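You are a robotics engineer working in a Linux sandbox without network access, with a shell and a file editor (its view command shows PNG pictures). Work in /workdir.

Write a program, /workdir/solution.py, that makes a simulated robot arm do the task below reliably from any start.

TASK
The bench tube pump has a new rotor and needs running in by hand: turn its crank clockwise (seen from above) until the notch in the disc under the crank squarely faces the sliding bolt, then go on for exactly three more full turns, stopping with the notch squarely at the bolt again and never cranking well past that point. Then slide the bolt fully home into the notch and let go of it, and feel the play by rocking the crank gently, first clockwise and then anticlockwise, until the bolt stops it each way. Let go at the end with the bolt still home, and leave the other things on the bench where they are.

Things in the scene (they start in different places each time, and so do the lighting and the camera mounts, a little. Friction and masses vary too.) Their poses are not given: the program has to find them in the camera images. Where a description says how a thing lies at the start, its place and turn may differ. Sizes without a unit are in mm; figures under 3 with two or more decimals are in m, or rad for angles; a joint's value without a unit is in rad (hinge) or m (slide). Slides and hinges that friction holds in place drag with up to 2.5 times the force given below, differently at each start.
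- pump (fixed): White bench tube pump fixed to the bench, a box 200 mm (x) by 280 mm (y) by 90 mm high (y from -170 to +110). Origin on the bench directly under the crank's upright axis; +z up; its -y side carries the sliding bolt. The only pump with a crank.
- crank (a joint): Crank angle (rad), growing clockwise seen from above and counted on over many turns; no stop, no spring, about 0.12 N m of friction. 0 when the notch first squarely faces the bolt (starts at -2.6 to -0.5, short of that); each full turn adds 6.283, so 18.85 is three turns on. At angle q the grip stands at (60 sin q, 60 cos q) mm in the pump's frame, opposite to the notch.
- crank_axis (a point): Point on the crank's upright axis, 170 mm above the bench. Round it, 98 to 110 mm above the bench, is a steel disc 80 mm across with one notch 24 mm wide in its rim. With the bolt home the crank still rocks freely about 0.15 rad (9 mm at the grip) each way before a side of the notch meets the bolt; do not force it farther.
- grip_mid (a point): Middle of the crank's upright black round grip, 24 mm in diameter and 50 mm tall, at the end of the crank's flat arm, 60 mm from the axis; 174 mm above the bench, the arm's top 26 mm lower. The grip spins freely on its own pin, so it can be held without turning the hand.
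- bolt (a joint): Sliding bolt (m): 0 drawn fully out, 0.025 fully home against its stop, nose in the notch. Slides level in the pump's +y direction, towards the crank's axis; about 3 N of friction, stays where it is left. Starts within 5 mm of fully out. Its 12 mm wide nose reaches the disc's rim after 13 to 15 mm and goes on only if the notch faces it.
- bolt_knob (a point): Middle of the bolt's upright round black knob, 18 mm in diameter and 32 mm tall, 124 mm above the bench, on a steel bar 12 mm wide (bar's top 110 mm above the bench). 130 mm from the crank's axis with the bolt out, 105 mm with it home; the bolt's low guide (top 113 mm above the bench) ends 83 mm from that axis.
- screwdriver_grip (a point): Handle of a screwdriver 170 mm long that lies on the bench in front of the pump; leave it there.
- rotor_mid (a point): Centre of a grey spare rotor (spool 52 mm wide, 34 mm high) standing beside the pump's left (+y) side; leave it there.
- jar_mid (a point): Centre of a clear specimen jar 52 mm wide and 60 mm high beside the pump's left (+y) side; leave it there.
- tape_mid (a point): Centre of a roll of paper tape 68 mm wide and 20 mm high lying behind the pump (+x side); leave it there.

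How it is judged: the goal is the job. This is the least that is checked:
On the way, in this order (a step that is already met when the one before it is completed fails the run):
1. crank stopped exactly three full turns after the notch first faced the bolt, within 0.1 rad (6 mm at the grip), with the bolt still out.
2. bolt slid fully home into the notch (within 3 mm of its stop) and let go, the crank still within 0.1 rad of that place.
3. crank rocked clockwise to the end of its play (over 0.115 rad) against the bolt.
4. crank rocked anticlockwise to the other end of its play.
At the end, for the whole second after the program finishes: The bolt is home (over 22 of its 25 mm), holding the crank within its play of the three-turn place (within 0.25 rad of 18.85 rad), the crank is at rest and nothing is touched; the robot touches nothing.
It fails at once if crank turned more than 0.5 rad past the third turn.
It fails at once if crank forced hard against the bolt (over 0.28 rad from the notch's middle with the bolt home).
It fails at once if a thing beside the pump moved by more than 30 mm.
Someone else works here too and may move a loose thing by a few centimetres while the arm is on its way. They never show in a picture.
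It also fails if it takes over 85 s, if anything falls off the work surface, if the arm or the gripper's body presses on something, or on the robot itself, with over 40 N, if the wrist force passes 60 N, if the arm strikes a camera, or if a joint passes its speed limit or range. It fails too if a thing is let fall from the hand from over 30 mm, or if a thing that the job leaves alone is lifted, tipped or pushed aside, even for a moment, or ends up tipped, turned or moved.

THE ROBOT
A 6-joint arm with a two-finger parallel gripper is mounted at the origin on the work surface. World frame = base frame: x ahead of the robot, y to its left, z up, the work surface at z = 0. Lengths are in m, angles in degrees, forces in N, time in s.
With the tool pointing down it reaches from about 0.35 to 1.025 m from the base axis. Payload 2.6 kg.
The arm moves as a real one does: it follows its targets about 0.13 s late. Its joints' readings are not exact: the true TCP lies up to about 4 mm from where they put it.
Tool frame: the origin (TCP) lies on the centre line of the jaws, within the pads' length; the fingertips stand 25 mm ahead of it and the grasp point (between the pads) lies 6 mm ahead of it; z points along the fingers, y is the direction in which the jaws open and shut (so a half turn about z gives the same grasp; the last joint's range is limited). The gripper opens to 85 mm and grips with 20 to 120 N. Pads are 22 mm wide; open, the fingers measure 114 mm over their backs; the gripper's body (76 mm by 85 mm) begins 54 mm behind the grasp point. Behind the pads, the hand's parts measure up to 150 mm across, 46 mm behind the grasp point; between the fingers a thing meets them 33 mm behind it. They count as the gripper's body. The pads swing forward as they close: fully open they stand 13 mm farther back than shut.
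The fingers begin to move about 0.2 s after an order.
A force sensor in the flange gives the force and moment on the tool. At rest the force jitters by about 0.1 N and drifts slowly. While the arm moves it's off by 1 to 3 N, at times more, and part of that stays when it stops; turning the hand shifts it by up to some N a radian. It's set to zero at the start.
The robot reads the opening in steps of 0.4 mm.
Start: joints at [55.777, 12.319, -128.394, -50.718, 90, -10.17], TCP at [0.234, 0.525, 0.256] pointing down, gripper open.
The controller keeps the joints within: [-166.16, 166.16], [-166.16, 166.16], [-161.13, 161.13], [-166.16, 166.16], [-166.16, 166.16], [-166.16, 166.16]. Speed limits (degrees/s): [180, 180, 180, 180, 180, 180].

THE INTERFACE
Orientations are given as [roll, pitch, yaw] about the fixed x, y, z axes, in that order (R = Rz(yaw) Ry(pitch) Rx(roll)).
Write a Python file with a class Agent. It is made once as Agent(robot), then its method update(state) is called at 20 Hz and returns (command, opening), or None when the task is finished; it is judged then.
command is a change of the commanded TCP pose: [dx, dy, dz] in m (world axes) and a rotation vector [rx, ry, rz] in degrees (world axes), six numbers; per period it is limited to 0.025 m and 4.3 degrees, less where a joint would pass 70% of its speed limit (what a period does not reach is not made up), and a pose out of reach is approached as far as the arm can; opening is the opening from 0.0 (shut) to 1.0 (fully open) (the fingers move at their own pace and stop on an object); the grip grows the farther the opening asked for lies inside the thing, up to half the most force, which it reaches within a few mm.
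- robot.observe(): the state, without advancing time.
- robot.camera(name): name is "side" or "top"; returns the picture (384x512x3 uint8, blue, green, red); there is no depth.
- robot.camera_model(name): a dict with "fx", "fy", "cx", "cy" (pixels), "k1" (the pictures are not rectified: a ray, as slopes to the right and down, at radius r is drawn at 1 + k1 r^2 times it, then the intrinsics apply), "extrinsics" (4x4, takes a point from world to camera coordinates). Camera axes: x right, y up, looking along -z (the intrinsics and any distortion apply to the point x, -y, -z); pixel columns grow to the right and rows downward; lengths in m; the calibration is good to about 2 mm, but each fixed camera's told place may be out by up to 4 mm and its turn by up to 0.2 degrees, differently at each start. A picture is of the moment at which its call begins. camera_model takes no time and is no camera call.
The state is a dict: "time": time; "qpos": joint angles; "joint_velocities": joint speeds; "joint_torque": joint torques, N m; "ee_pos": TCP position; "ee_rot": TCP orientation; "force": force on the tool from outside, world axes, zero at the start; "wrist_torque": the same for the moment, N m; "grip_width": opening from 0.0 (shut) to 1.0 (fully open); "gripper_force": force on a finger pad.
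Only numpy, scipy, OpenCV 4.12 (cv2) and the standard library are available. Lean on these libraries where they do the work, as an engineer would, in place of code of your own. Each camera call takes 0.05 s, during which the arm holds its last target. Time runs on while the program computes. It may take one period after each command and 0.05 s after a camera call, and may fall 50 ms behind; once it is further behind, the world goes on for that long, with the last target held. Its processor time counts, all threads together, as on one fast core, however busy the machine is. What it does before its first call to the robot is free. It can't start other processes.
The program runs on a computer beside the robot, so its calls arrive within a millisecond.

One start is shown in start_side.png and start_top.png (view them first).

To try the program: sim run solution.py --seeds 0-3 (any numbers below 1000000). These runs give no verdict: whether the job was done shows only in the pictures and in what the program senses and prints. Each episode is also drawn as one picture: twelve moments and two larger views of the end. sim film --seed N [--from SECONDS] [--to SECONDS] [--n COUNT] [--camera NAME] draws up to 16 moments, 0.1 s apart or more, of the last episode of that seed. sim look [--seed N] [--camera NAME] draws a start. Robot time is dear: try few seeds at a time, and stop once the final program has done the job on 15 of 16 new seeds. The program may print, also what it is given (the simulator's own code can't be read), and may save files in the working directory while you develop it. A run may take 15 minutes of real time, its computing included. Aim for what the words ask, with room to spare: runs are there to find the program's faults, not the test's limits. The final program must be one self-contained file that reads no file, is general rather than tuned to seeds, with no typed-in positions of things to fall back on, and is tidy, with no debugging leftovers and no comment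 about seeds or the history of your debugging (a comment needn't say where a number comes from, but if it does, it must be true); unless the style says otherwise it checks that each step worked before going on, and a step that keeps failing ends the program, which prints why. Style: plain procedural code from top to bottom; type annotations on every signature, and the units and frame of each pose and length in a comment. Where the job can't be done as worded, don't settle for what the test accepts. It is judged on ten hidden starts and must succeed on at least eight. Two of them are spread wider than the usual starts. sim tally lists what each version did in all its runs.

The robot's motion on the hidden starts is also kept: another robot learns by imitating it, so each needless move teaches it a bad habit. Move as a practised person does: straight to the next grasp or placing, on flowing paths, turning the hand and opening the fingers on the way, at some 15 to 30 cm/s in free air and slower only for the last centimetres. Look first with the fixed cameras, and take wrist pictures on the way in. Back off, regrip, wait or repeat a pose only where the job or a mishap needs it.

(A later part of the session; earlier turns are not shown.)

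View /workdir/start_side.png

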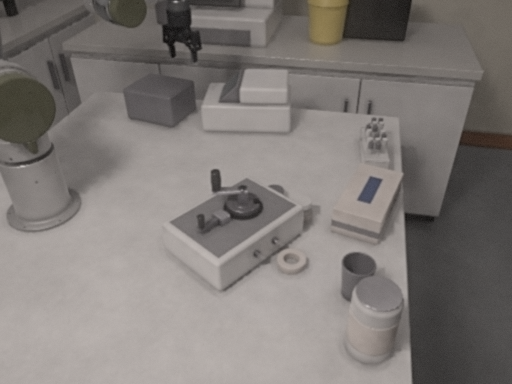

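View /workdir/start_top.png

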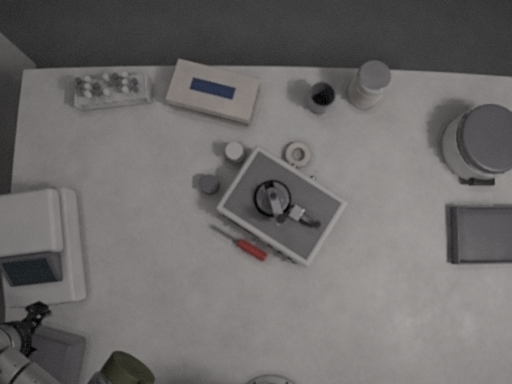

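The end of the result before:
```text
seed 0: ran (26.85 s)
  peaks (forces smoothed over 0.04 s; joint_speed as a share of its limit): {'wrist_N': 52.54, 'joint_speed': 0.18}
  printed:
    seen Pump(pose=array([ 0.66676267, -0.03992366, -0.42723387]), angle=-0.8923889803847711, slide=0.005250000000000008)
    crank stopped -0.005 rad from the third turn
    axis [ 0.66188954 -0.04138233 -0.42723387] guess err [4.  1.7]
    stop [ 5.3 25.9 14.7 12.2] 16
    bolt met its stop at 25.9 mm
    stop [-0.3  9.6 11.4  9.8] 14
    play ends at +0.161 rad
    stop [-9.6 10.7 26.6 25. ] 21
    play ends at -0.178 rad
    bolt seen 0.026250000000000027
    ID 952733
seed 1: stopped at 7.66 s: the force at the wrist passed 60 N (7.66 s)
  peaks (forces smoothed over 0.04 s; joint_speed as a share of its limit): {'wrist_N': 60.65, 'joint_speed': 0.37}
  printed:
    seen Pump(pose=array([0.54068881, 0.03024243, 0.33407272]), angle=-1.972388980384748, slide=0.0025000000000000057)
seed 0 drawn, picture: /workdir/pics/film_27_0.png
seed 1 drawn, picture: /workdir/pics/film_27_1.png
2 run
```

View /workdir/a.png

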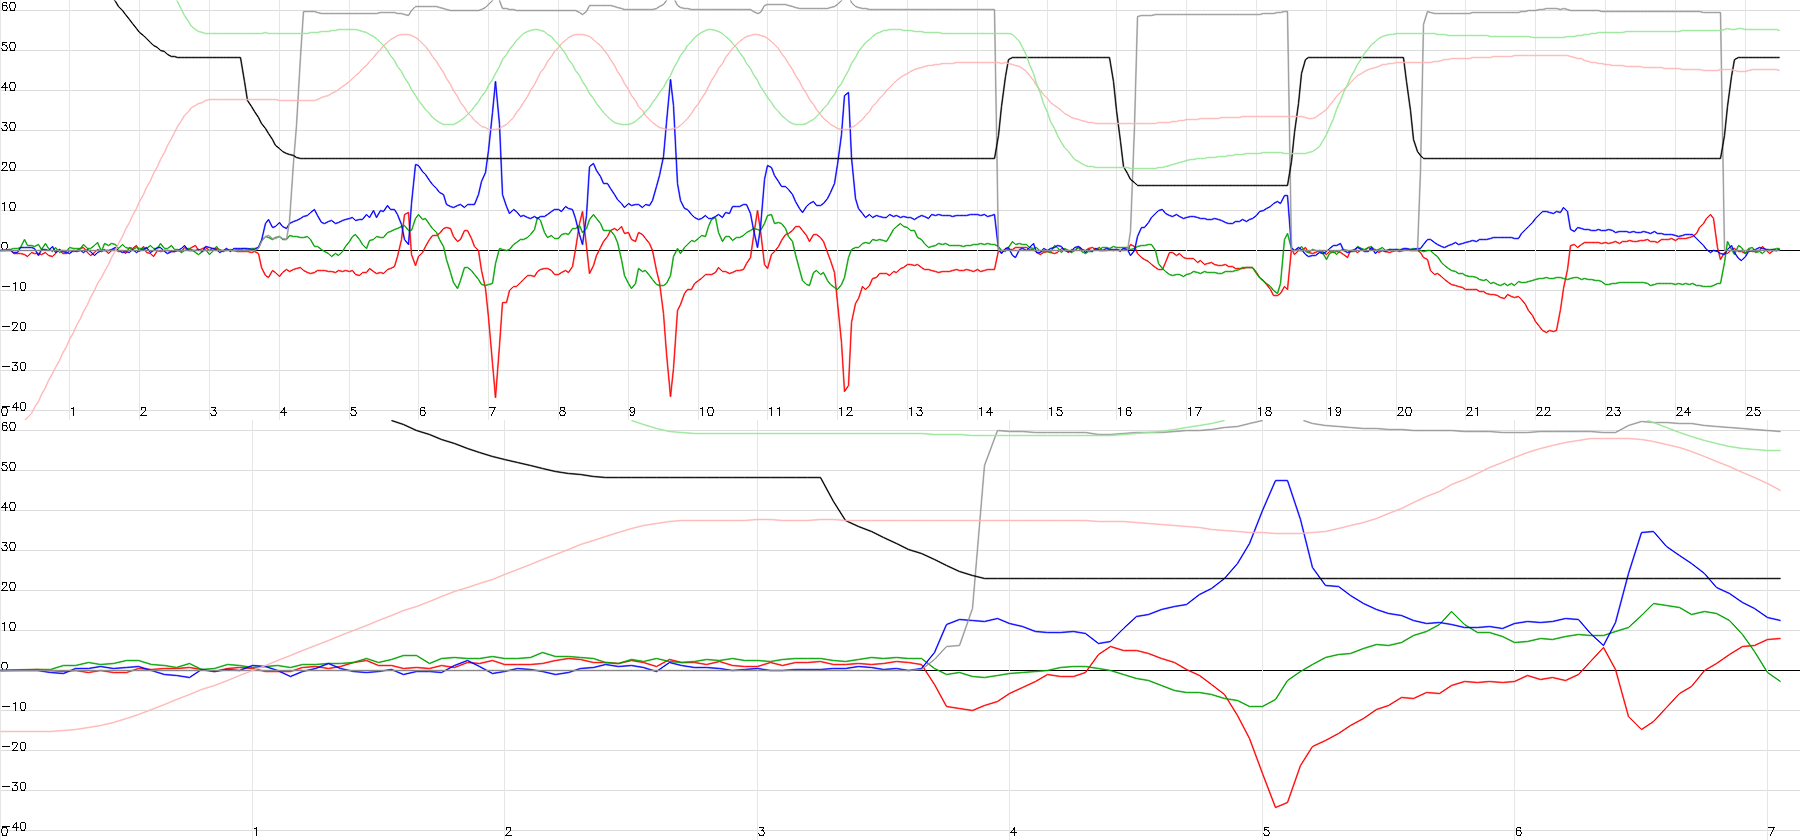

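```bash
cd /workdir; cat > an.py <<'E'
import numpy as np,sys
from scipy.optimize import least_squares as ls
np.set_printoptions(suppress=True,linewidth=220,formatter={'float':'{:7.2f}'.format})
A=np.load(f'logs/{sys.argv[1]}.npy');t0,t1,t2=map(float,sys.argv[2:5])
m=np.where((A[:,0]>t0)&(A[:,0]<t2))[0];L=A[m]
p=L[:,4:6]*1e3;k=np.argmax(A[:,12]>0.3)-3;f=L[:,7:10]-A[k-4:k,7:10].mean(0);M=L[:,16:19]-A[k-4:k,16:19].mean(0)
r=ls(lambda v:np.linalg.norm(p-v[:2]-f[:,:2]*v[3:5],axis=1)-v[2],[*p.mean(0),60,0.01,0.01]);print(r.x,r.fun.std());c=r.x[:2]
td=(.3*A[m-4,1:4]+.7*A[m-3,1:4])*1e3
print('      t     ang   rmeas   rtarg  lagtan     Fn      Ft |  ex ey ez  |  F  | M | rpy')
for i in range(0,(L[:,0]<t1).sum(),int(sys.argv[5])):
    n=(p[i]-c)/np.linalg.norm(p[i]-c);tt=np.array([n[1],-n[0]])
    print(np.array([L[i,0],np.degrees(np.arctan2(*n)),np.linalg.norm(p[i]-c)-60,np.linalg.norm(td[i,:2]-c)-60,(p[i]-td[i,:2])@tt,f[i,:2]@n,f[i,:2]@tt]),td[i]-L[i,4:7]*1e3,f[i],M[i],np.array([L[i,13]%360-180,L[i,14]]))
E
python3 an.py 952733 5.3 8.2 13 1;python3 an.py 6a468e 4.2 7 7 1
```

```text
[ 661.61  -41.27   59.98   -0.02   -0.06] 0.04813182000402508
      t     ang   rmeas   rtarg  lagtan     Fn      Ft |  ex ey ez  |  F  | M | rpy
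[   5.35   31.29   -0.10   -1.29   -2.61   -0.48   -5.55] [   1.58   -2.42   -0.08] [  -4.99    2.47    9.73] [   0.50    1.27    0.02] [  -0.19   -0.11]
[   5.40   37.03   -0.09   -1.16   -2.87   -0.82   -6.26] [   1.60   -2.64   -0.07] [  -5.49    3.11    7.89] [   0.58    1.24    0.02] [  -0.19   -0.12]
[   5.45   43.08   -0.06   -0.98   -3.11   -1.41   -5.87] [   1.59   -2.86   -0.06] [  -5.25    2.98    9.58] [   0.64    1.25    0.02] [  -0.20   -0.12]
[   5.50   49.40   -0.02   -0.77   -3.38   -2.35   -5.74] [   1.56   -3.11   -0.06] [  -5.52    2.83    9.26] [   0.70    1.25    0.01] [  -0.20   -0.13]
[   5.55   56.00    0.00   -0.52   -3.63   -1.39   -6.09] [   1.50   -3.37   -0.06] [  -4.56    4.27   10.78] [   0.81    1.23    0.02] [  -0.20   -0.15]
[   5.60   62.82    0.03   -0.25   -3.93   -1.90   -5.97] [   1.43   -3.68   -0.06] [  -4.42    4.45    9.98] [   0.92    1.15    0.02] [  -0.21   -0.16]
[   5.65   69.74    0.04    0.02   -4.19   -1.90   -5.84] [   1.30   -3.99   -0.06] [  -3.81    4.82    9.94] [   1.01    0.98    0.03] [  -0.22   -0.18]
[   5.70   76.64    0.01    0.25   -4.43   -0.03   -5.44] [   1.09   -4.29   -0.08] [  -1.29    5.29    8.61] [   1.14    0.59    0.02] [  -0.23   -0.21]
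[   5.75   83.47   -0.08    0.31   -4.69    3.67   -5.22] [   0.74   -4.64   -0.12] [   3.05    5.60    6.17] [   1.22   -0.24    0.00] [  -0.26   -0.25]
[   5.80   90.23   -0.24    0.11   -5.04    9.18   -5.92] [   0.11   -5.04   -0.17] [   9.20    5.89    2.42] [   1.13   -1.52   -0.02] [  -0.28   -0.33]
[   5.85   97.46   -0.20   -0.11   -4.98    9.01   -5.90] [  -0.76   -4.92   -0.19] [   9.70    4.68    1.17] [   0.93   -1.63   -0.02] [  -0.29   -0.32]
[   5.90  104.93    0.14   -0.10   -4.70   -1.95   -4.24] [  -1.62   -4.43   -0.03] [  -0.79    4.60   11.32] [   1.26    0.54    0.03] [  -0.25   -0.29]
[   5.95  111.84    0.33    0.07   -5.00   -6.31   -5.85] [  -2.30   -4.47    0.12] [  -3.68    7.78   21.05] [   1.73    1.38    0.03] [  -0.21   -0.31]
[   6.00  118.41    0.28    0.29   -5.61   -5.38   -7.10] [  -2.89   -4.82    0.12] [  -1.35    8.80   20.89] [   1.73    0.88    0.03] [  -0.24   -0.33]
[   6.05  125.41    0.22    0.56   -5.75   -4.58   -5.97] [  -3.28   -4.72    0.10] [  -0.28    7.52   19.27] [   1.63    0.45    0.03] [  -0.27   -0.33]
[   6.10  132.64    0.20    0.85   -5.58   -4.27   -6.51] [  -3.49   -4.38    0.08] [   1.27    7.68   18.68] [   1.55    0.18    0.02] [  -0.28   -0.33]
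[   6.15  139.80    0.14    1.12   -5.46   -2.94   -6.17] [  -3.70   -4.09    0.06] [   2.81    6.22   17.16] [   1.33   -0.20    0.01] [  -0.30   -0.31]
[   6.20  147.00    0.11    1.35   -5.27   -2.18   -5.97] [  -3.86   -3.72    0.04] [   3.82    5.08   16.19] [   1.20   -0.40    0.00] [  -0.31   -0.30]
[   6.25  154.21    0.07    1.54   -5.03   -2.11   -5.29] [  -3.98   -3.33    0.03] [   3.85    4.20   15.14] [   1.03   -0.56   -0.01] [  -0.32   -0.28]
[   6.30  161.40    0.02    1.65   -4.77   -0.77   -4.96] [  -4.06   -2.90    0.01] [   4.45    2.31   14.03] [   0.77   -0.74   -0.01] [  -0.32   -0.25]
[   6.35  168.58   -0.07    1.53   -4.46    0.40   -5.70] [  -4.09   -2.29   -0.02] [   5.66    0.74   13.51] [   0.37   -0.88   -0.02] [  -0.33   -0.20]
[   6.40  175.78   -0.20    0.81   -4.11    3.10   -5.78] [  -4.04   -1.18   -0.05] [   5.99   -2.66   11.05] [  -0.32   -0.97   -0.03] [  -0.35   -0.11]
[   6.45 -176.96   -0.35   -0.40   -3.89    5.54   -5.93] [  -3.88    0.38   -0.08] [   5.63   -5.85   10.56] [  -1.03   -0.89   -0.04] [  -0.36   -0.00]
[   6.50 -169.67   -0.43   -1.26   -3.91    7.47   -5.16] [  -3.68    1.65   -0.09] [   3.74   -8.28   10.40] [  -1.35   -0.70   -0.04] [  -0.36    0.09]
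[   6.55 -162.37   -0.48   -1.52   -4.02    8.63   -5.29] [  -3.48    2.33   -0.10] [   2.43   -9.83   10.75] [  -1.56   -0.46   -0.03] [  -0.36    0.19]
[   6.60 -155.17   -0.38   -1.47   -4.21    6.00   -5.93] [  -3.30    2.89   -0.09] [   2.87   -7.94   11.03] [  -1.21   -0.42   -0.03] [  -0.34    0.15]
[   6.65 -148.26   -0.19   -1.32   -4.66    1.19   -6.90] [  -3.27    3.57   -0.08] [   5.25   -4.64   10.38] [  -0.58   -0.71   -0.03] [  -0.32    0.05]
[   6.70 -141.26   -0.18   -1.14   -4.98    0.42   -6.96] [  -3.16    4.03   -0.08] [   5.17   -4.68   11.07] [  -0.67   -0.59   -0.03] [  -0.31    0.08]
[   6.75 -134.31   -0.17   -0.92   -5.34    1.46   -6.10] [  -3.01    4.52   -0.09] [   3.22   -5.38   11.08] [  -0.77   -0.44   -0.02] [  -0.30    0.10]
[   6.80 -127.43   -0.18   -0.69   -5.74    2.88   -5.89] [  -2.86    5.04   -0.09] [   1.29   -6.42   11.14] [  -0.97   -0.15   -0.02] [  -0.29    0.13]
[   6.85 -120.52   -0.22   -0.45   -6.09    3.73   -6.46] [  -2.62    5.52   -0.08] [   0.06   -7.46   13.59] [  -1.18    0.35   -0.01] [  -0.29    0.19]
[   6.90 -113.68   -0.27   -0.20   -6.46    8.00   -6.02] [  -2.34    6.03   -0.06] [  -4.91   -8.73   16.93] [  -1.35    1.08   -0.01] [  -0.27    0.24]
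[   6.95 -106.94   -0.34    0.00   -6.90   11.55   -5.92] [  -1.96    6.61   -0.03] [  -9.32   -9.03   19.09] [  -1.42    1.99   -0.01] [  -0.27    0.34]
[   7.00 -100.19   -0.50    0.06   -7.29   17.93   -5.79] [  -1.41    7.15    0.03] [ -16.62   -8.87   24.55] [  -1.39    3.56   -0.01] [  -0.25    0.46]
[   7.05  -93.30   -0.74   -0.14   -7.51   28.45   -7.02] [  -0.56    7.49    0.11] [ -27.99   -8.65   34.08] [  -1.09    5.93    0.02] [  -0.21    0.55]
[   7.10  -85.52   -0.88   -0.39   -6.89   36.27   -6.55] [   0.45    6.88    0.19] [ -36.67   -3.69   41.79] [  -0.24    7.81    0.04] [  -0.18    0.50]
[   7.15  -76.66   -0.50   -0.42   -5.23   22.94   -5.33] [   1.35    5.05    0.10] [ -23.55    0.11   31.06] [   0.32    5.02    0.05] [  -0.18    0.31]
[   7.20  -68.76   -0.22   -0.26   -4.53   11.87   -4.82] [   1.84    4.15   -0.09] [ -12.81   -0.19   13.53] [   0.14    2.70    0.02] [  -0.21    0.25]
[   7.25  -61.72   -0.23   -0.04   -4.70   11.24   -6.34] [   2.22    4.15   -0.12] [ -12.90   -0.26   10.53] [   0.27    2.69    0.03] [  -0.18    0.22]
[   7.30  -54.11   -0.19    0.22   -4.23    8.03   -5.80] [   2.28    3.58   -0.13] [  -9.91    0.01    8.85] [   0.26    2.15    0.03] [  -0.17    0.18]
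[   7.35  -46.60   -0.20    0.48   -3.83    7.23   -5.07] [   2.22    3.17   -0.13] [  -8.74    1.29    9.98] [   0.45    2.07    0.03] [  -0.16    0.10]
[   7.40  -39.24   -0.21    0.74   -3.54    6.79   -5.68] [   2.21    2.90   -0.13] [  -8.69    1.67    9.47] [   0.48    1.87    0.02] [  -0.15    0.07]
[   7.45  -31.92   -0.21    0.99   -3.26    6.17   -5.29] [   2.18    2.67   -0.13] [  -7.76    2.44    8.08] [   0.51    1.70    0.02] [  -0.16    0.04]
[   7.50  -24.65   -0.22    1.21   -3.00    5.14   -5.46] [   2.16    2.48   -0.12] [  -7.11    2.39    8.36] [   0.58    1.59    0.02] [  -0.16    0.02]
[   7.55  -17.42   -0.24    1.36   -2.73    4.65   -4.94] [   2.14    2.28   -0.12] [  -6.11    2.95    7.83] [   0.63    1.49    0.03] [  -0.16   -0.01]
[   7.60  -10.22   -0.28    1.31   -2.44    4.72   -5.29] [   2.13    1.95   -0.11] [  -6.05    3.70    7.55] [   0.79    1.42    0.02] [  -0.16   -0.06]
[   7.65   -3.03   -0.37    0.73   -2.15    5.27   -6.09] [   2.09    1.17   -0.10] [  -6.36    4.94    8.13] [   1.13    1.36    0.04] [  -0.14   -0.15]
[   7.70    4.19   -0.47   -0.42   -2.00    7.56   -5.70] [   1.99   -0.13   -0.11] [  -5.13    7.96    7.52] [   1.54    1.21    0.04] [  -0.11   -0.28]
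[   7.75   11.42   -0.45   -1.31   -2.12    6.23   -6.00] [   1.90   -1.30   -0.10] [  -4.65    7.29    8.11] [   1.46    1.03    0.04] [  -0.11   -0.31]
[   7.80   18.46   -0.26   -1.59   -2.50    2.71   -5.46] [   1.94   -2.10   -0.09] [  -4.32    4.30    8.19] [   0.74    1.15    0.03] [  -0.15   -0.21]
[   7.85   25.54   -0.19   -1.51   -2.83    0.80   -5.12] [   1.95   -2.48   -0.08] [  -4.28    2.93    8.71] [   0.57    1.20    0.02] [  -0.17   -0.19]
[   7.90   32.69   -0.14   -1.32   -3.02    0.40   -5.88] [   1.87   -2.69   -0.07] [  -4.74    3.51    9.34] [   0.55    1.21    0.02] [  -0.18   -0.18]
[   7.95   39.74   -0.07   -1.08   -3.30   -1.53   -6.16] [   1.84   -2.95   -0.06] [  -5.72    2.76    9.84] [   0.50    1.33    0.03] [  -0.19   -0.18]
[   8.00   46.83   -0.03   -0.81   -3.49   -2.47   -5.97] [   1.75   -3.15   -0.05] [  -5.88    2.66    9.89] [   0.57    1.34    0.03] [  -0.19   -0.18]
[   8.05   53.87    0.01   -0.54   -3.70   -2.07   -6.08] [   1.65   -3.38   -0.04] [  -5.26    3.69    9.36] [   0.64    1.34    0.02] [  -0.20   -0.19]
[   8.10   60.86    0.05   -0.25   -3.93   -2.37   -5.74] [   1.54   -3.64   -0.04] [  -4.86    3.86   10.70] [   0.74    1.35    0.03] [  -0.20   -0.20]
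[   8.15   67.82    0.07    0.02   -4.15   -3.51   -5.40] [   1.39   -3.91   -0.04] [  -5.29    3.68   10.17] [   0.87    1.26    0.03] [  -0.20   -0.22]
[ 538.89   28.85   59.92   -0.02   -0.05] 0.07195132762733782
      t     ang   rmeas   rtarg  lagtan     Fn      Ft |  ex ey ez  |  F  | M | rpy
[   4.25 -133.33   -0.30   -0.49   -1.06    3.58    0.93] [  -0.58    0.91   -0.52] [  -3.25   -1.78    9.04] [  -0.44    0.78   -0.01] [  -0.05    0.21]
[   4.30 -133.30   -0.29   -0.60   -1.41    2.80    0.13] [  -0.73    1.25   -0.53] [  -2.12   -1.82    8.61] [  -0.49    0.52   -0.01] [  -0.05    0.21]
[   4.35 -133.19   -0.22   -0.73   -2.52    0.04   -3.34] [  -1.31    2.22   -0.56] [   2.26   -2.46    6.08] [  -0.65   -0.42    0.01] [  -0.09    0.22]
[   4.40 -132.85   -0.16   -0.84   -3.68   -1.36   -5.13] [  -1.92    3.24   -0.55] [   4.49   -2.84    6.62] [  -0.58   -0.81    0.01] [  -0.13    0.23]
[   4.45 -131.88   -0.18   -0.93   -4.51    0.20   -5.12] [  -2.32    3.97   -0.51] [   3.27   -3.95    9.86] [  -0.76   -0.55   -0.01] [  -0.14    0.27]
[   4.50 -130.74   -0.19   -0.93   -5.16    0.63   -5.79] [  -2.64    4.54   -0.48] [   3.30   -4.80   12.92] [  -0.93   -0.38   -0.01] [  -0.15    0.31]
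[   4.55 -129.10   -0.21   -0.90   -5.48    1.27   -5.80] [  -2.72    4.85   -0.47] [   2.67   -5.30   13.47] [  -1.07   -0.19   -0.02] [  -0.14    0.34]
[   4.60 -127.05   -0.23   -0.87   -5.68    2.79   -6.08] [  -2.70    5.08   -0.46] [   1.44   -6.53   14.55] [  -1.21    0.03   -0.02] [  -0.13    0.36]
[   4.65 -124.71   -0.24   -0.83   -5.87    4.10   -6.62] [  -2.63    5.33   -0.46] [   0.40   -7.78   15.39] [  -1.35    0.25   -0.01] [  -0.11    0.38]
[   4.70 -121.97   -0.26   -0.66   -6.09    5.59   -6.33] [  -2.62    5.54   -0.45] [  -1.39   -8.32   15.75] [  -1.49    0.55   -0.02] [  -0.09    0.40]
[   4.75 -118.98   -0.29   -0.56   -6.25    6.63   -5.86] [  -2.51    5.75   -0.43] [  -2.96   -8.33   18.30] [  -1.65    0.94   -0.03] [  -0.07    0.43]
[   4.80 -115.70   -0.32   -0.42   -6.49    8.46   -5.82] [  -2.41    6.05   -0.41] [  -5.10   -8.91   19.95] [  -1.74    1.34   -0.03] [  -0.04    0.47]
[   4.85 -112.20   -0.37   -0.33   -6.71   10.92   -6.29] [  -2.22    6.34   -0.39] [  -7.74   -9.94   22.45] [  -1.87    1.93   -0.05] [   0.01    0.53]
[   4.90 -108.43   -0.44   -0.25   -7.00   15.37   -5.78] [  -2.00    6.71   -0.35] [ -12.76  -10.34   26.05] [  -2.00    2.79   -0.05] [   0.06    0.59]
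[   4.95 -104.42   -0.55   -0.29   -7.25   21.08   -6.76] [  -1.63    7.07   -0.30] [ -18.73  -11.80   31.17] [  -2.12    4.03   -0.08] [   0.12    0.66]
[   5.00 -100.10   -0.70   -0.45   -7.46   29.00   -6.81] [  -1.10    7.38   -0.22] [ -27.35  -11.79   39.48] [  -2.15    5.74   -0.11] [   0.18    0.73]
[   5.05  -95.17   -0.83   -0.67   -7.35   36.55   -6.77] [  -0.37    7.34   -0.15] [ -35.79  -10.04   46.80] [  -1.93    7.47   -0.14] [   0.21    0.75]
[   5.10  -89.20   -0.75   -0.87   -6.42   34.47   -5.92] [   0.56    6.41   -0.15] [ -34.55   -5.44   46.88] [  -1.18    7.42   -0.13] [   0.14    0.64]
[   5.15  -82.88   -0.50   -0.97   -5.43   24.93   -6.14] [   1.39    5.30   -0.25] [ -25.50   -3.00   37.08] [  -0.53    5.42   -0.07] [   0.05    0.52]
[   5.20  -76.91   -0.39   -0.97   -5.11   19.82   -6.14] [   1.94    4.79   -0.37] [ -20.69   -1.49   25.01] [  -0.27    4.37   -0.06] [   0.01    0.46]
[   5.25  -70.40   -0.36   -0.83   -4.60   18.09   -5.95] [   2.15    4.12   -0.41] [ -19.04    0.46   20.67] [   0.03    4.01   -0.03] [  -0.03    0.34]
[   5.30  -63.52   -0.35   -0.52   -4.08   16.08   -6.81] [   2.09    3.51   -0.43] [ -17.43    1.07   20.35] [   0.31    3.67   -0.01] [  -0.08    0.22]
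[   5.35  -56.56   -0.34   -0.14   -3.73   13.62   -7.22] [   1.98    3.16   -0.44] [ -15.35    1.48   18.12] [   0.46    3.27   -0.02] [  -0.12    0.14]
[   5.40  -49.44   -0.34    0.24   -3.45   12.00   -6.85] [   1.88    2.93   -0.46] [ -13.57    2.60   16.12] [   0.59    2.87   -0.01] [  -0.15    0.09]
[   5.45  -42.19   -0.35    0.58   -3.24   10.34   -6.05] [   1.84    2.80   -0.47] [ -11.43    3.60   14.51] [   0.64    2.52    0.00] [  -0.18    0.05]
[   5.50  -34.90   -0.36    0.89   -3.02    8.75   -6.48] [   1.81    2.70   -0.48] [ -10.32    3.47   13.70] [   0.69    2.24    0.00] [  -0.20    0.03]
[   5.55  -27.62   -0.38    1.14   -2.76    7.65   -5.51] [   1.77    2.57   -0.49] [  -8.43    4.22   13.21] [   0.73    2.01    0.00] [  -0.22    0.01]
[   5.60  -20.37   -0.42    1.28   -2.47    8.60   -6.05] [   1.74    2.40   -0.49] [  -8.67    5.96   11.80] [   0.84    1.84    0.02] [  -0.24   -0.02]
[   5.65  -13.13   -0.49    1.07   -2.14    8.37   -5.37] [   1.74    1.97   -0.49] [  -7.13    6.93   11.09] [   1.12    1.75    0.01] [  -0.28   -0.09]
[   5.70   -5.89   -0.61    0.21   -1.85    9.43   -6.41] [   1.76    0.97   -0.50] [  -7.35    8.73   11.39] [   1.58    1.61    0.03] [  -0.33   -0.21]
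[   5.75    1.41   -0.69   -0.93   -1.76   11.73   -5.60] [   1.75   -0.31   -0.51] [  -5.31   11.87   10.81] [   1.87    1.36    0.02] [  -0.39   -0.32]
[   5.80    8.60   -0.58   -1.54   -1.99    7.78   -5.56] [   1.82   -1.28   -0.51] [  -4.34    8.52   10.16] [   1.41    1.16    0.03] [  -0.38   -0.26]
[   5.85   15.69   -0.48   -1.63   -2.33    5.07   -6.16] [   1.92   -1.77   -0.50] [  -4.56    6.55   10.23] [   1.02    1.11    0.02] [  -0.36   -0.20]
[   5.90   22.94   -0.43   -1.49   -2.48    4.28   -6.60] [   1.85   -1.99   -0.50] [  -4.41    6.51   10.33] [   0.89    1.01    0.02] [  -0.37   -0.18]
[   5.95   30.11   -0.36   -1.26   -2.66    2.59   -6.79] [   1.82   -2.17   -0.49] [  -4.57    5.65    9.90] [   0.78    1.00    0.02] [  -0.37   -0.16]
[   6.00   37.32   -0.31   -0.99   -2.76    0.53   -6.02] [   1.74   -2.27   -0.48] [  -4.47    4.07   11.19] [   0.71    0.98    0.02] [  -0.37   -0.14]
[   6.05   44.53   -0.25   -0.70   -2.83    1.05   -5.09] [   1.65   -2.35   -0.48] [  -2.89    4.32   11.65] [   0.67    0.98    0.01] [  -0.38   -0.13]
[   6.10   51.71   -0.19   -0.39   -2.88    0.16   -6.40] [   1.57   -2.43   -0.47] [  -3.84    5.12   11.28] [   0.63    1.02    0.01] [  -0.38   -0.12]
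[   6.15   58.88   -0.13   -0.08   -2.90   -0.29   -6.00] [   1.48   -2.49   -0.46] [  -3.35    4.99   11.64] [   0.63    1.04    0.01] [  -0.38   -0.11]
[   6.20   66.01   -0.08    0.22   -2.92   -1.47   -6.85] [   1.40   -2.58   -0.46] [  -4.13    5.66   12.31] [   0.66    1.06    0.02] [  -0.39   -0.11]
[   6.25   73.07   -0.06    0.46   -2.98   -0.82   -6.53] [   1.29   -2.72   -0.46] [  -2.69    6.01   12.04] [   0.76    0.89    0.01] [  -0.40   -0.11]
[   6.30   80.03   -0.09    0.50   -3.08    1.64   -5.74] [   1.04   -2.95   -0.49] [   0.62    5.93    8.74] [   0.91    0.28    0.01] [  -0.43   -0.13]
[   6.35   87.04   -0.16    0.30   -3.16    4.37   -5.79] [   0.54   -3.14   -0.53] [   4.06    6.00    5.55] [   0.98   -0.66    0.02] [  -0.46   -0.14]
[   6.40   94.36    0.05    0.15   -3.00   -2.02   -6.69] [  -0.20   -3.00   -0.47] [  -1.50    6.83   11.24] [   0.93    0.66    0.01] [  -0.43   -0.11]
[   6.45  101.37    0.42    0.23   -3.18  -14.49   -5.15] [  -0.90   -3.06   -0.28] [ -13.19    7.91   23.62] [   1.39    3.23    0.01] [  -0.39   -0.14]
[   6.50  107.65    0.57    0.45   -4.09  -18.85   -5.40] [  -1.49   -3.82   -0.15] [ -16.33   10.86   33.75] [   2.00    3.85    0.03] [  -0.40   -0.21]
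[   6.55  114.14    0.56    0.72   -4.74  -18.75   -6.79] [  -1.96   -4.31   -0.16] [ -14.33   13.86   34.03] [   2.29    3.37    0.03] [  -0.44   -0.24]
[   6.60  120.91    0.50    1.00   -5.05  -16.17   -5.86] [  -2.35   -4.48   -0.20] [ -10.87   13.33   30.28] [   2.39    2.64    0.04] [  -0.48   -0.25]
[   6.65  127.75    0.44    1.27   -5.26  -13.73   -5.55] [  -2.74   -4.53   -0.23] [  -7.46   12.79   28.20] [   2.39    1.92    0.03] [  -0.50   -0.24]
[   6.70  134.72    0.39    1.52   -5.29  -11.85   -3.86] [  -3.09   -4.40   -0.27] [  -5.70   11.08   26.13] [   2.32    1.31    0.03] [  -0.52   -0.23]
[   6.75  141.73    0.33    1.74   -5.25  -10.26   -6.17] [  -3.39   -4.18   -0.30] [  -1.52   11.88   23.71] [   2.19    0.78    0.03] [  -0.53   -0.22]
[   6.80  148.78    0.28    1.91   -5.13   -9.75   -5.94] [  -3.66   -3.87   -0.33] [   0.02   11.42   20.11] [   2.00    0.31    0.01] [  -0.53   -0.20]
[   6.85  155.86    0.20    1.98   -4.95   -7.94   -6.05] [  -3.87   -3.46   -0.36] [   2.27    9.72   18.67] [   1.69   -0.12    0.02] [  -0.52   -0.16]
[   6.90  162.95    0.08    1.75   -4.68   -4.47   -6.01] [  -4.03   -2.80   -0.40] [   4.44    6.03   16.28] [   1.11   -0.53    0.01] [  -0.49   -0.10]
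[   6.95  170.10   -0.10    0.89   -4.35   -1.13   -4.98] [  -4.14   -1.57   -0.44] [   4.71    1.97   14.75] [   0.24   -0.87    0.00] [  -0.44    0.00]
```

```bash
cd /workdir; cat > raw.py <<'E'
import numpy as np,sys
np.set_printoptions(suppress=True,linewidth=220,formatter={'float':'{:7.2f}'.format})
L=np.load(f'logs/{sys.argv[1]}.npy');v=list(map(float,sys.argv[2:]))
for a,b in zip(v[::2],v[1::2]):
  for r in L[(L[:,0]>=a)&(L[:,0]<=b)]: print('%.2f'%r[0],r[1:4]*1e3,(r[1:4]-r[4:7])*1e3,r[7:10],r[10:12]*1e3,'%.0f'%r[12])
  print()
E
python3 raw.py 6a468e 0 0.3 3 4.4; python3 raw.py 952733 3.3 3.9 16 16.4 19.9 25.5
```

```text
0.00 [ 235.61  522.49  256.32] [   3.47    0.61    3.79] [   0.00    0.00    0.00] [  84.95   84.84] 0
0.15 [ 236.87  519.90  256.31] [   4.72   -1.97    3.77] [   0.08    0.04   -0.01] [  84.81   84.84] 0
0.20 [ 238.74  516.08  256.30] [   6.57   -5.71    3.61] [  -0.25    0.17   -0.68] [  84.58   84.84] 0
0.25 [ 241.87  509.70  256.29] [   8.88  -11.64    2.64] [  -0.30    1.07   -0.75] [  84.25   84.84] 0
0.30 [ 245.92  501.41  256.27] [  11.20  -18.24    1.55] [  -0.20    1.23    0.43] [  83.83   84.84] 0

3.00 [ 496.21  -10.02  184.00] [  -0.45   -0.14   -7.47] [   0.97    2.44    0.28] [  48.00   48.11] 0
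3.05 [ 496.21  -10.02  184.00] [  -0.48   -0.10   -5.03] [   1.80    2.20   -0.03] [  38.60   48.11] 0
3.10 [ 496.21  -10.02  184.00] [  -0.33   -0.13   -3.14] [   1.16    2.70   -0.02] [  37.20   48.11] 0
3.15 [ 496.21  -10.02  184.00] [  -0.28   -0.17   -2.06] [   1.83    2.92    0.22] [  35.80   48.11] 0
3.20 [ 496.21  -10.02  184.00] [  -0.35   -0.16   -1.60] [   1.98    2.82    0.21] [  34.40   48.11] 0
3.25 [ 496.21  -10.02  184.00] [  -0.42   -0.16   -1.39] [   2.14    2.86    0.15] [  33.00   48.11] 0
3.30 [ 496.21  -10.02  184.00] [  -0.44   -0.15   -1.22] [   1.41    2.28    0.39] [  31.60   42.24] 0
3.35 [ 496.21  -10.02  184.00] [  -0.37   -0.17   -1.00] [   1.39    2.23    0.46] [  30.20   37.46] 0
3.40 [ 496.21  -10.02  184.00] [  -0.29   -0.19   -0.80] [   1.55    2.70    0.80] [  28.80   35.99] 0
3.45 [ 496.21  -10.02  184.00] [  -0.23   -0.10   -0.63] [   1.37    3.08    0.56] [  27.40   34.52] 0
3.50 [ 496.21  -10.02  184.00] [  -0.18    0.00   -0.47] [   1.71    2.98    0.21] [  26.00   33.05] 0
3.55 [ 496.21  -10.02  184.00] [  -0.13    0.02   -0.35] [   2.03    3.16    0.31] [  24.60   31.59] 0
3.60 [ 496.21  -10.02  184.00] [  -0.10    0.05   -0.26] [   1.96    2.94   -0.02] [  23.20   30.12] 0
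3.65 [ 496.21  -10.02  184.00] [  -0.07    0.09   -0.18] [   1.45    2.77    0.35] [  21.80   29.01] 0
3.70 [ 496.09  -10.06  184.00] [   0.12    0.61   -0.23] [  -3.54    0.45    4.35] [  20.98   27.55] 3
3.75 [ 495.81  -10.16  184.00] [   0.14    1.05   -0.24] [  -9.10   -1.00   11.34] [  20.68   26.08] 6
3.80 [ 495.52  -10.26  184.00] [  -0.13    1.24   -0.31] [  -9.56   -0.73   12.61] [  20.38   24.61] 6
3.85 [ 495.21  -10.37  184.00] [  -0.44    1.52   -0.36] [ -10.01   -1.72   12.48] [  20.08   23.51] 15
3.90 [ 494.93  -10.47  184.00] [  -0.75    1.51   -0.49] [  -8.90   -2.00   12.21] [  20.00   22.77] 51
3.95 [ 494.68  -10.55  184.00] [  -0.96    1.47   -0.50] [  -7.79   -1.46   12.85] [  20.00   22.77] 60
4.00 [ 494.49  -10.62  184.00] [  -1.09    1.41   -0.51] [  -5.80   -0.89   11.68] [  20.00   22.77] 60
4.05 [ 494.34  -10.67  184.00] [  -1.20    1.37   -0.52] [  -4.38   -0.50   10.86] [  20.00   22.77] 60
4.10 [ 495.11  -11.43  184.00] [  -0.38    0.61   -0.52] [  -2.79   -0.29    9.65] [  20.00   22.77] 59
4.15 [ 494.53  -10.59  184.00] [  -0.93    1.47   -0.53] [  -1.24   -0.08    9.30] [  20.00   22.77] 59
4.20 [ 493.76   -9.52  184.00] [  -1.70    2.57   -0.52] [  -1.65    0.68    9.47] [  20.00   22.77] 59
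4.25 [ 492.81   -8.21  184.00] [  -2.65    3.90   -0.52] [  -1.74    0.96    9.54] [  20.00   22.77] 59
4.30 [ 491.69   -6.65  184.00] [  -3.74    5.45   -0.53] [  -0.62    0.92    9.12] [  20.00   22.77] 59
4.35 [ 490.61   -5.21  184.00] [  -4.69    6.86   -0.56] [   3.76    0.28    6.59] [  20.00   22.77] 59
4.40 [ 489.40   -3.49  184.00] [  -5.61    8.35   -0.55] [   5.99   -0.09    7.12] [  20.00   22.77] 59

3.30 [ 639.85   13.70  184.00] [   0.16    0.50   -1.65] [  -0.08    0.11   -0.31] [  37.20   48.11] 0
3.35 [ 639.85   13.70  184.00] [   0.06    0.50   -0.94] [  -0.23   -0.06    0.31] [  35.80   48.11] 0
3.40 [ 639.85   13.70  184.00] [  -0.11    0.49   -0.81] [  -0.33    0.08    0.27] [  34.40   48.11] 0
3.45 [ 639.85   13.70  184.00] [  -0.26    0.52   -0.87] [  -0.33    0.15    0.27] [  33.00   48.11] 0
3.50 [ 639.85   13.70  184.00] [  -0.30    0.52   -0.86] [  -0.27    0.39    0.27] [  31.60   42.24] 0
3.55 [ 639.85   13.70  184.00] [  -0.27    0.50   -0.74] [  -0.32    0.16    0.25] [  30.20   37.46] 0
3.60 [ 639.85   13.70  184.00] [  -0.25    0.51   -0.64] [  -0.64    0.33    0.08] [  28.80   35.99] 0
3.65 [ 639.85   13.70  184.00] [  -0.26    0.52   -0.57] [  -0.48    0.29    0.19] [  27.40   34.52] 0
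3.70 [ 639.85   13.70  184.00] [  -0.22    0.48   -0.46] [  -0.94    0.58    0.67] [  26.00   33.05] 0
3.75 [ 639.75   13.75  184.00] [  -0.11    0.00   -0.57] [  -4.50    2.33    2.27] [  25.10   31.59] 2
3.80 [ 639.59   13.82  184.00] [  -0.22   -0.26   -0.51] [  -6.25    3.48    6.69] [  24.65   30.48] 3
3.85 [ 639.42   13.90  184.00] [  -0.34    0.19   -0.45] [  -6.84    3.20    7.51] [  24.29   29.01] 4
3.90 [ 639.29   13.95  184.00] [  -0.41    0.21   -0.39] [  -5.22    2.51    5.69] [  23.55   27.55] 3

16.00 [ 610.20 -154.92  142.00] [  -0.39   -0.34   -0.52] [   0.01    0.64    0.18] [  16.20   34.89] 0
16.05 [ 610.20 -154.92  142.00] [  -0.31   -0.32   -0.47] [  -0.33    0.56   -0.03] [  14.80   27.18] 0
16.10 [ 610.20 -154.92  142.00] [  -0.29   -0.28   -0.48] [   0.26    0.72    0.37] [  14.00   20.93] 0
16.15 [ 610.20 -154.92  142.00] [  -0.28   -0.24   -0.47] [  -0.16    0.52    0.06] [  14.00   19.10] 0
16.20 [ 610.20 -154.92  142.00] [  -0.41   -0.16   -0.53] [   1.40    0.02   -1.40] [  14.00   17.63] 5
16.25 [ 610.41 -154.46  142.00] [  -0.21    0.30   -0.63] [   0.89    0.47   -0.11] [  14.00   16.89] 31
16.30 [ 610.74 -153.74  142.00] [   0.10    1.06   -0.67] [  -0.89    0.86    3.45] [  14.00   16.16] 58
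16.35 [ 611.23 -152.64  142.00] [   0.58    2.17   -0.64] [  -1.93    1.21    5.53] [  14.00   16.16] 59
16.40 [ 611.86 -151.28  142.00] [   1.20    3.54   -0.63] [  -2.34    1.06    5.57] [  14.00   16.16] 59

19.90 [ 686.49   13.34  184.00] [   1.44    1.22    0.08] [  -0.63    0.10    0.05] [  28.60   48.11] 0
19.95 [ 686.49   13.34  184.00] [   1.07    0.61    0.71] [  -0.40   -0.17    0.23] [  27.20   48.11] 0
20.00 [ 686.49   13.34  184.00] [   0.78    0.39    0.78] [  -0.10    0.23    0.15] [  25.80   48.11] 0
20.05 [ 686.49   13.34  184.00] [   0.46    0.36    0.46] [  -0.42    0.03   -0.04] [  24.40   48.11] 0
20.10 [ 686.49   13.34  184.00] [   0.21    0.35    0.15] [  -0.17    0.08    0.40] [  23.00   48.11] 0
20.15 [ 686.49   13.34  184.00] [   0.12    0.34    0.10] [   0.13    0.05    0.31] [  21.60   42.24] 0
20.20 [ 686.49   13.34  184.00] [   0.16    0.32    0.16] [  -0.02    0.07    0.18] [  20.20   34.89] 0
20.25 [ 686.49   13.34  184.00] [   0.12    0.28    0.11] [  -0.22    0.31    0.03] [  20.00   27.55] 0
20.30 [ 686.49   13.34  184.00] [   0.06    0.23    0.02] [  -0.20    0.16    0.38] [  20.00   24.61] 0
20.35 [ 686.85   13.18  184.00] [   0.41    0.04   -0.05] [  -0.62   -0.06    0.28] [  20.00   23.51] 20
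20.40 [ 687.58   12.85  184.00] [   1.12   -0.29   -0.15] [  -1.80   -0.35    1.48] [  20.00   22.77] 56
20.45 [ 688.68   12.36  184.00] [   2.19   -0.79   -0.14] [  -2.41   -0.18    2.52] [  20.00   22.77] 60
20.50 [ 689.84   11.83  184.00] [   3.25   -1.31   -0.13] [  -5.18   -0.03    2.58] [  20.00   22.77] 59
20.55 [ 690.50   11.53  184.00] [   3.37   -1.43   -0.14] [  -6.07   -1.19    1.87] [  20.00   22.77] 59
20.60 [ 690.75   11.40  184.00] [   2.60   -1.08   -0.15] [  -5.76   -1.59    1.47] [  20.00   22.77] 59
20.65 [ 690.98   11.29  184.00] [   1.78   -0.75   -0.15] [  -6.65   -3.09    0.87] [  20.00   22.77] 59
20.70 [ 691.20   11.17  184.00] [   1.22   -0.51   -0.15] [  -7.33   -3.79    0.51] [  20.00   22.77] 59
20.75 [ 691.44   11.04  184.00] [   0.96   -0.40   -0.15] [  -8.04   -4.51    1.10] [  20.00   22.77] 59
20.80 [ 691.72   10.89  184.00] [   0.95   -0.43   -0.15] [  -8.52   -5.18    1.35] [  20.00   22.77] 59
20.85 [ 691.93   10.77  184.00] [   0.94   -0.44   -0.14] [  -8.77   -5.46    1.77] [  20.00   22.77] 59
20.90 [ 692.15   10.65  184.00] [   0.94   -0.46   -0.14] [  -9.02   -5.76    1.44] [  20.00   22.77] 59
20.95 [ 692.37   10.53  184.00] [   0.93   -0.47   -0.14] [  -9.32   -5.78    1.70] [  20.00   22.77] 59
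21.00 [ 692.59   10.40  184.00] [   0.93   -0.49   -0.13] [  -9.75   -6.34    1.99] [  20.00   22.77] 59
21.05 [ 692.81   10.28  184.00] [   0.94   -0.52   -0.13] [  -9.89   -6.62    2.08] [  20.00   22.77] 59
21.10 [ 693.02   10.15  184.00] [   0.95   -0.54   -0.13] [  -9.96   -6.70    2.38] [  20.00   22.77] 59
21.15 [ 693.24   10.03  184.00] [   0.97   -0.57   -0.12] [  -9.95   -6.97    2.23] [  20.00   22.77] 59
21.20 [ 693.45    9.90  184.00] [   0.99   -0.60   -0.13] [ -10.43   -7.28    2.68] [  20.00   22.77] 59
21.25 [ 693.67    9.77  184.00] [   1.01   -0.62   -0.12] [ -10.43   -7.72    2.62] [  20.00   22.77] 59
21.30 [ 693.88    9.64  184.00] [   1.03   -0.66   -0.12] [ -10.93   -7.48    2.65] [  20.00   22.77] 59
21.35 [ 694.10    9.52  184.00] [   1.04   -0.68   -0.12] [ -11.19   -8.33    3.00] [  20.00   22.77] 59
21.40 [ 694.31    9.39  184.00] [   1.06   -0.72   -0.11] [ -11.14   -8.17    3.24] [  20.00   22.77] 59
21.45 [ 694.52    9.26  184.00] [   1.08   -0.74   -0.11] [ -11.36   -8.68    3.18] [  20.00   22.77] 59
21.50 [ 694.74    9.12  184.00] [   1.10   -0.78   -0.11] [ -11.81   -8.84    3.04] [  20.00   22.77] 59
21.55 [ 694.95    8.99  184.00] [   1.11   -0.77   -0.11] [ -12.13   -8.38    3.10] [  20.00   22.77] 59
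21.60 [ 695.16    8.86  184.00] [   1.09   -0.75   -0.11] [ -11.20   -8.77    3.18] [  20.00   22.77] 59
21.65 [ 695.37    8.72  184.00] [   1.09   -0.76   -0.11] [ -11.60   -8.27    3.04] [  20.00   22.77] 59
21.70 [ 695.58    8.59  184.00] [   1.09   -0.76   -0.11] [ -11.88   -8.80    2.93] [  20.00   22.77] 59
21.75 [ 695.79    8.45  184.00] [   1.09   -0.75   -0.11] [ -11.70   -7.90    2.97] [  20.00   22.77] 59
21.80 [ 696.00    8.32  184.00] [   1.12   -0.79   -0.10] [ -12.44   -8.20    4.04] [  20.00   22.77] 60
21.85 [ 696.21    8.18  184.00] [   1.21   -0.88   -0.08] [ -13.57   -8.08    5.09] [  20.00   22.77] 60
21.90 [ 696.42    8.04  184.00] [   1.31   -0.97   -0.07] [ -15.17   -7.80    5.90] [  20.00   22.77] 60
21.95 [ 696.63    7.91  184.00] [   1.40   -1.05   -0.05] [ -16.47   -7.69    6.76] [  20.00   22.77] 60
22.00 [ 696.84    7.77  184.00] [   1.49   -1.15   -0.04] [ -17.81   -7.35    7.90] [  20.00   22.77] 60
22.05 [ 696.50    7.99  184.00] [   1.05   -0.87   -0.03] [ -19.02   -7.19    8.79] [  20.00   22.77] 60
22.10 [ 695.84    8.43  184.00] [   0.27   -0.37   -0.01] [ -20.18   -7.04    9.73] [  20.00   22.77] 60
22.15 [ 694.84    9.10  184.00] [  -0.78    0.31   -0.01] [ -20.74   -6.75    9.63] [  20.00   22.77] 60
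22.20 [ 693.60    9.94  184.00] [  -2.02    1.14   -0.01] [ -20.15   -7.09    9.48] [  20.00   22.77] 60
22.25 [ 692.35   10.77  184.00] [  -3.26    1.98   -0.01] [ -20.35   -7.15    9.19] [  20.00   22.77] 60
22.30 [ 691.10   11.61  184.00] [  -4.51    2.81   -0.01] [ -20.21   -6.88    9.54] [  20.00   22.77] 60
22.35 [ 689.86   12.44  184.00] [  -5.61    3.64   -0.01] [ -14.83   -7.00    9.49] [  20.00   22.77] 60
22.40 [ 688.60   13.27  184.00] [  -6.59    4.42   -0.00] [  -9.68   -7.07   10.55] [  20.00   22.77] 60
22.45 [ 687.35   14.09  184.00] [  -7.44    5.09   -0.02] [  -4.91   -7.43    9.57] [  20.00   22.77] 60
22.50 [ 686.08   14.89  184.00] [  -8.08    5.69   -0.10] [   1.08   -7.20    5.22] [  20.00   22.77] 60
22.55 [ 684.80   15.67  184.00] [  -8.39    5.90   -0.09] [   1.50   -6.86    4.69] [  20.00   22.77] 60
22.60 [ 683.50   16.42  184.00] [  -8.43    5.86   -0.08] [   0.70   -6.96    5.67] [  20.00   22.77] 60
22.65 [ 682.22   17.13  184.00] [  -8.50    5.90   -0.09] [   1.42   -7.25    5.36] [  20.00   22.77] 60
22.70 [ 681.29   17.60  184.00] [  -8.16    5.67   -0.09] [   1.84   -7.13    5.05] [  20.00   22.77] 60
22.75 [ 680.62   17.93  184.00] [  -7.53    5.32   -0.09] [   1.88   -7.34    5.05] [  20.00   22.77] 60
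22.80 [ 680.11   18.16  184.00] [  -6.82    4.97   -0.09] [   1.83   -7.27    4.90] [  20.00   22.77] 60
22.85 [ 679.65   18.36  184.00] [  -6.25    4.68   -0.09] [   1.87   -7.61    4.93] [  20.00   22.77] 60
22.90 [ 679.15   18.57  184.00] [  -5.96    4.55   -0.10] [   1.78   -7.74    5.01] [  20.00   22.77] 60
22.95 [ 678.70   18.76  184.00] [  -5.80    4.48   -0.10] [   1.67   -7.98    4.86] [  20.00   22.77] 60
23.00 [ 678.32   18.90  184.00] [  -5.66    4.41   -0.10] [   1.78   -8.57    4.99] [  20.00   22.77] 60
23.05 [ 678.05   19.01  184.00] [  -5.45    4.33   -0.10] [   1.60   -8.65    5.21] [  20.00   22.77] 60
23.10 [ 677.82   19.10  184.00] [  -5.23    4.24   -0.10] [   1.87   -8.31    4.81] [  20.00   22.77] 60
23.15 [ 677.58   19.18  184.00] [  -5.08    4.18   -0.10] [   2.15   -8.31    4.43] [  20.00   22.77] 60
23.20 [ 677.35   19.27  184.00] [  -5.00    4.15   -0.10] [   1.58   -8.17    4.55] [  20.00   22.77] 60
23.25 [ 677.11   19.35  184.00] [  -4.97    4.14   -0.10] [   2.01   -8.22    4.56] [  20.00   22.77] 60
23.30 [ 676.87   19.43  184.00] [  -4.97    4.13   -0.10] [   2.10   -8.08    4.57] [  20.00   22.77] 60
23.35 [ 676.64   19.52  184.00] [  -4.97    4.13   -0.10] [   2.29   -8.05    4.35] [  20.00   22.77] 60
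23.40 [ 676.40   19.60  184.00] [  -4.97    4.13   -0.11] [   2.20   -8.22    4.50] [  20.00   22.77] 60
23.45 [ 676.16   19.68  184.00] [  -4.98    4.13   -0.10] [   2.04   -8.20    4.40] [  20.00   22.77] 60
23.50 [ 675.93   19.76  184.00] [  -4.98    4.13   -0.10] [   2.35   -8.01    4.29] [  20.00   22.77] 60
23.55 [ 675.69   19.83  184.00] [  -4.98    4.13   -0.10] [   2.44   -8.17    4.55] [  20.00   22.77] 60
23.60 [ 675.45   19.91  184.00] [  -4.99    4.13   -0.10] [   2.61   -8.28    4.28] [  20.00   22.77] 60
23.65 [ 675.21   19.99  184.00] [  -4.99    4.12   -0.10] [   2.14   -8.89    4.19] [  20.00   22.77] 60
23.70 [ 674.98   20.06  184.00] [  -4.99    4.12   -0.10] [   2.17   -8.62    4.64] [  20.00   22.77] 60
23.75 [ 674.74   20.14  184.00] [  -4.99    4.12   -0.10] [   1.96   -8.37    4.10] [  20.00   22.77] 60
23.80 [ 674.50   20.21  184.00] [  -5.00    4.12   -0.10] [   2.54   -8.48    4.20] [  20.00   22.77] 60
23.85 [ 674.26   20.28  184.00] [  -5.00    4.12   -0.11] [   2.60   -8.36    4.00] [  20.00   22.77] 60
23.90 [ 674.02   20.35  184.00] [  -5.00    4.12   -0.10] [   2.61   -8.32    3.96] [  20.00   22.77] 60
23.95 [ 673.78   20.42  184.00] [  -5.01    4.11   -0.11] [   2.87   -8.41    3.78] [  20.00   22.77] 60
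24.00 [ 673.54   20.49  184.00] [  -5.01    4.11   -0.11] [   2.27   -8.57    3.69] [  20.00   22.77] 60
24.05 [ 673.30   20.56  184.00] [  -5.01    4.11   -0.10] [   2.77   -8.28    3.36] [  20.00   22.77] 60
24.10 [ 673.06   20.63  184.00] [  -5.02    4.11   -0.11] [   2.82   -8.52    3.57] [  20.00   22.77] 60
24.15 [ 672.82   20.69  184.00] [  -5.02    4.11   -0.11] [   2.95   -8.46    3.97] [  20.00   22.77] 60
24.20 [ 672.58   20.76  184.00] [  -5.02    4.11   -0.11] [   3.07   -8.58    3.83] [  20.00   22.77] 60
24.25 [ 672.33   20.82  184.00] [  -5.03    4.11   -0.11] [   3.29   -8.40    3.92] [  20.00   22.77] 60
24.30 [ 672.09   20.89  184.00] [  -5.05    4.12   -0.12] [   4.09   -8.89    2.91] [  20.00   22.77] 60
24.35 [ 671.85   20.95  184.00] [  -5.15    4.15   -0.13] [   5.51   -8.81    2.09] [  20.00   22.77] 60
24.40 [ 671.61   21.01  184.00] [  -5.25    4.18   -0.15] [   6.62   -9.06    1.06] [  20.00   22.77] 59
24.45 [ 676.72   16.86  184.16] [   0.00    0.00    0.00] [   7.91   -9.24    0.09] [  48.00   22.77] 59
24.50 [ 676.72   16.86  184.16] [   0.13   -0.03   -0.01] [   8.80   -9.23   -0.55] [  48.00   22.77] 59
24.55 [ 676.72   16.86  184.16] [   0.10   -0.03    0.00] [   7.90   -8.96   -0.04] [  48.00   22.77] 59
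24.60 [ 676.72   16.86  184.16] [  -0.12   -0.02   -0.01] [   0.73   -8.33   -0.47] [  48.00   22.77] 59
24.65 [ 676.72   16.86  184.16] [  -0.39    0.04   -0.02] [  -2.32   -8.36   -0.92] [  48.00   22.77] 59
24.70 [ 676.72   16.86  185.36] [  -0.85   -1.48    1.01] [  -0.59   -3.08   -1.06] [  48.00   28.65] 0
24.75 [ 676.72   16.86  188.55] [  -1.25   -2.92    3.33] [  -0.82    2.03    0.23] [  48.00   35.99] 0
24.80 [ 676.72   16.86  193.75] [  -1.29   -1.70    8.70] [   0.03    0.21    1.04] [  48.00   43.34] 0
24.85 [ 676.72   16.86  200.94] [  -0.21   -1.34   17.41] [   0.45   -1.03   -0.61] [  48.00   47.75] 0
24.90 [ 676.72   16.86  209.46] [   1.44   -2.58   26.25] [  -0.27    1.04   -2.04] [  48.00   48.11] 0
24.95 [ 676.72   16.86  217.35] [   2.09   -2.43   30.43] [  -0.32    0.58   -2.55] [  48.00   48.11] 0
25.00 [ 676.72   16.86  224.49] [   1.37   -1.66   30.00] [  -0.84   -0.89   -1.59] [  48.00   48.11] 0
25.05 [ 676.72   16.86  230.88] [   0.32   -1.85   27.06] [   0.19    0.33   -0.49] [  48.00   48.11] 0
25.10 [ 676.72   16.86  236.52] [  -0.38   -1.98   23.70] [  -0.32    0.71   -0.16] [  48.00   48.11] 0
25.15 [ 676.72   16.86  241.41] [  -0.64   -1.60   20.71] [  -0.37   -0.54    0.08] [  48.00   48.11] 0
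25.20 [ 676.72   16.86  245.55] [  -0.67   -1.64   17.98] [  -0.02   -0.27    0.57] [  48.00   48.11] 0
25.25 [ 676.72   16.86  248.94] [  -0.62   -1.90   15.31] [   0.83   -0.88    0.37] [  48.00   48.11] 0
25.30 [ 676.72   16.86  251.58] [  -0.55   -1.73   12.69] [  -0.25    0.02    0.23] [  48.00   48.11] 0
25.35 [ 676.72   16.86  253.47] [  -0.42   -1.57   10.14] [  -0.91    0.01   -0.03] [  48.00   48.11] 0
25.40 [ 676.72   16.86  254.61] [  -0.31   -1.45    7.53] [  -0.03    0.21    0.11] [  48.00   48.11] 0
25.45 [ 676.72   16.86  255.00] [  -0.27   -1.16    4.89] [  -0.14    0.33   -0.17] [  48.00   48.11] 0
25.50 [ 676.72   16.86  255.00] [  -0.24   -0.89    2.65] [   0.01    0.38    0.10] [  48.00   48.11] 0
```

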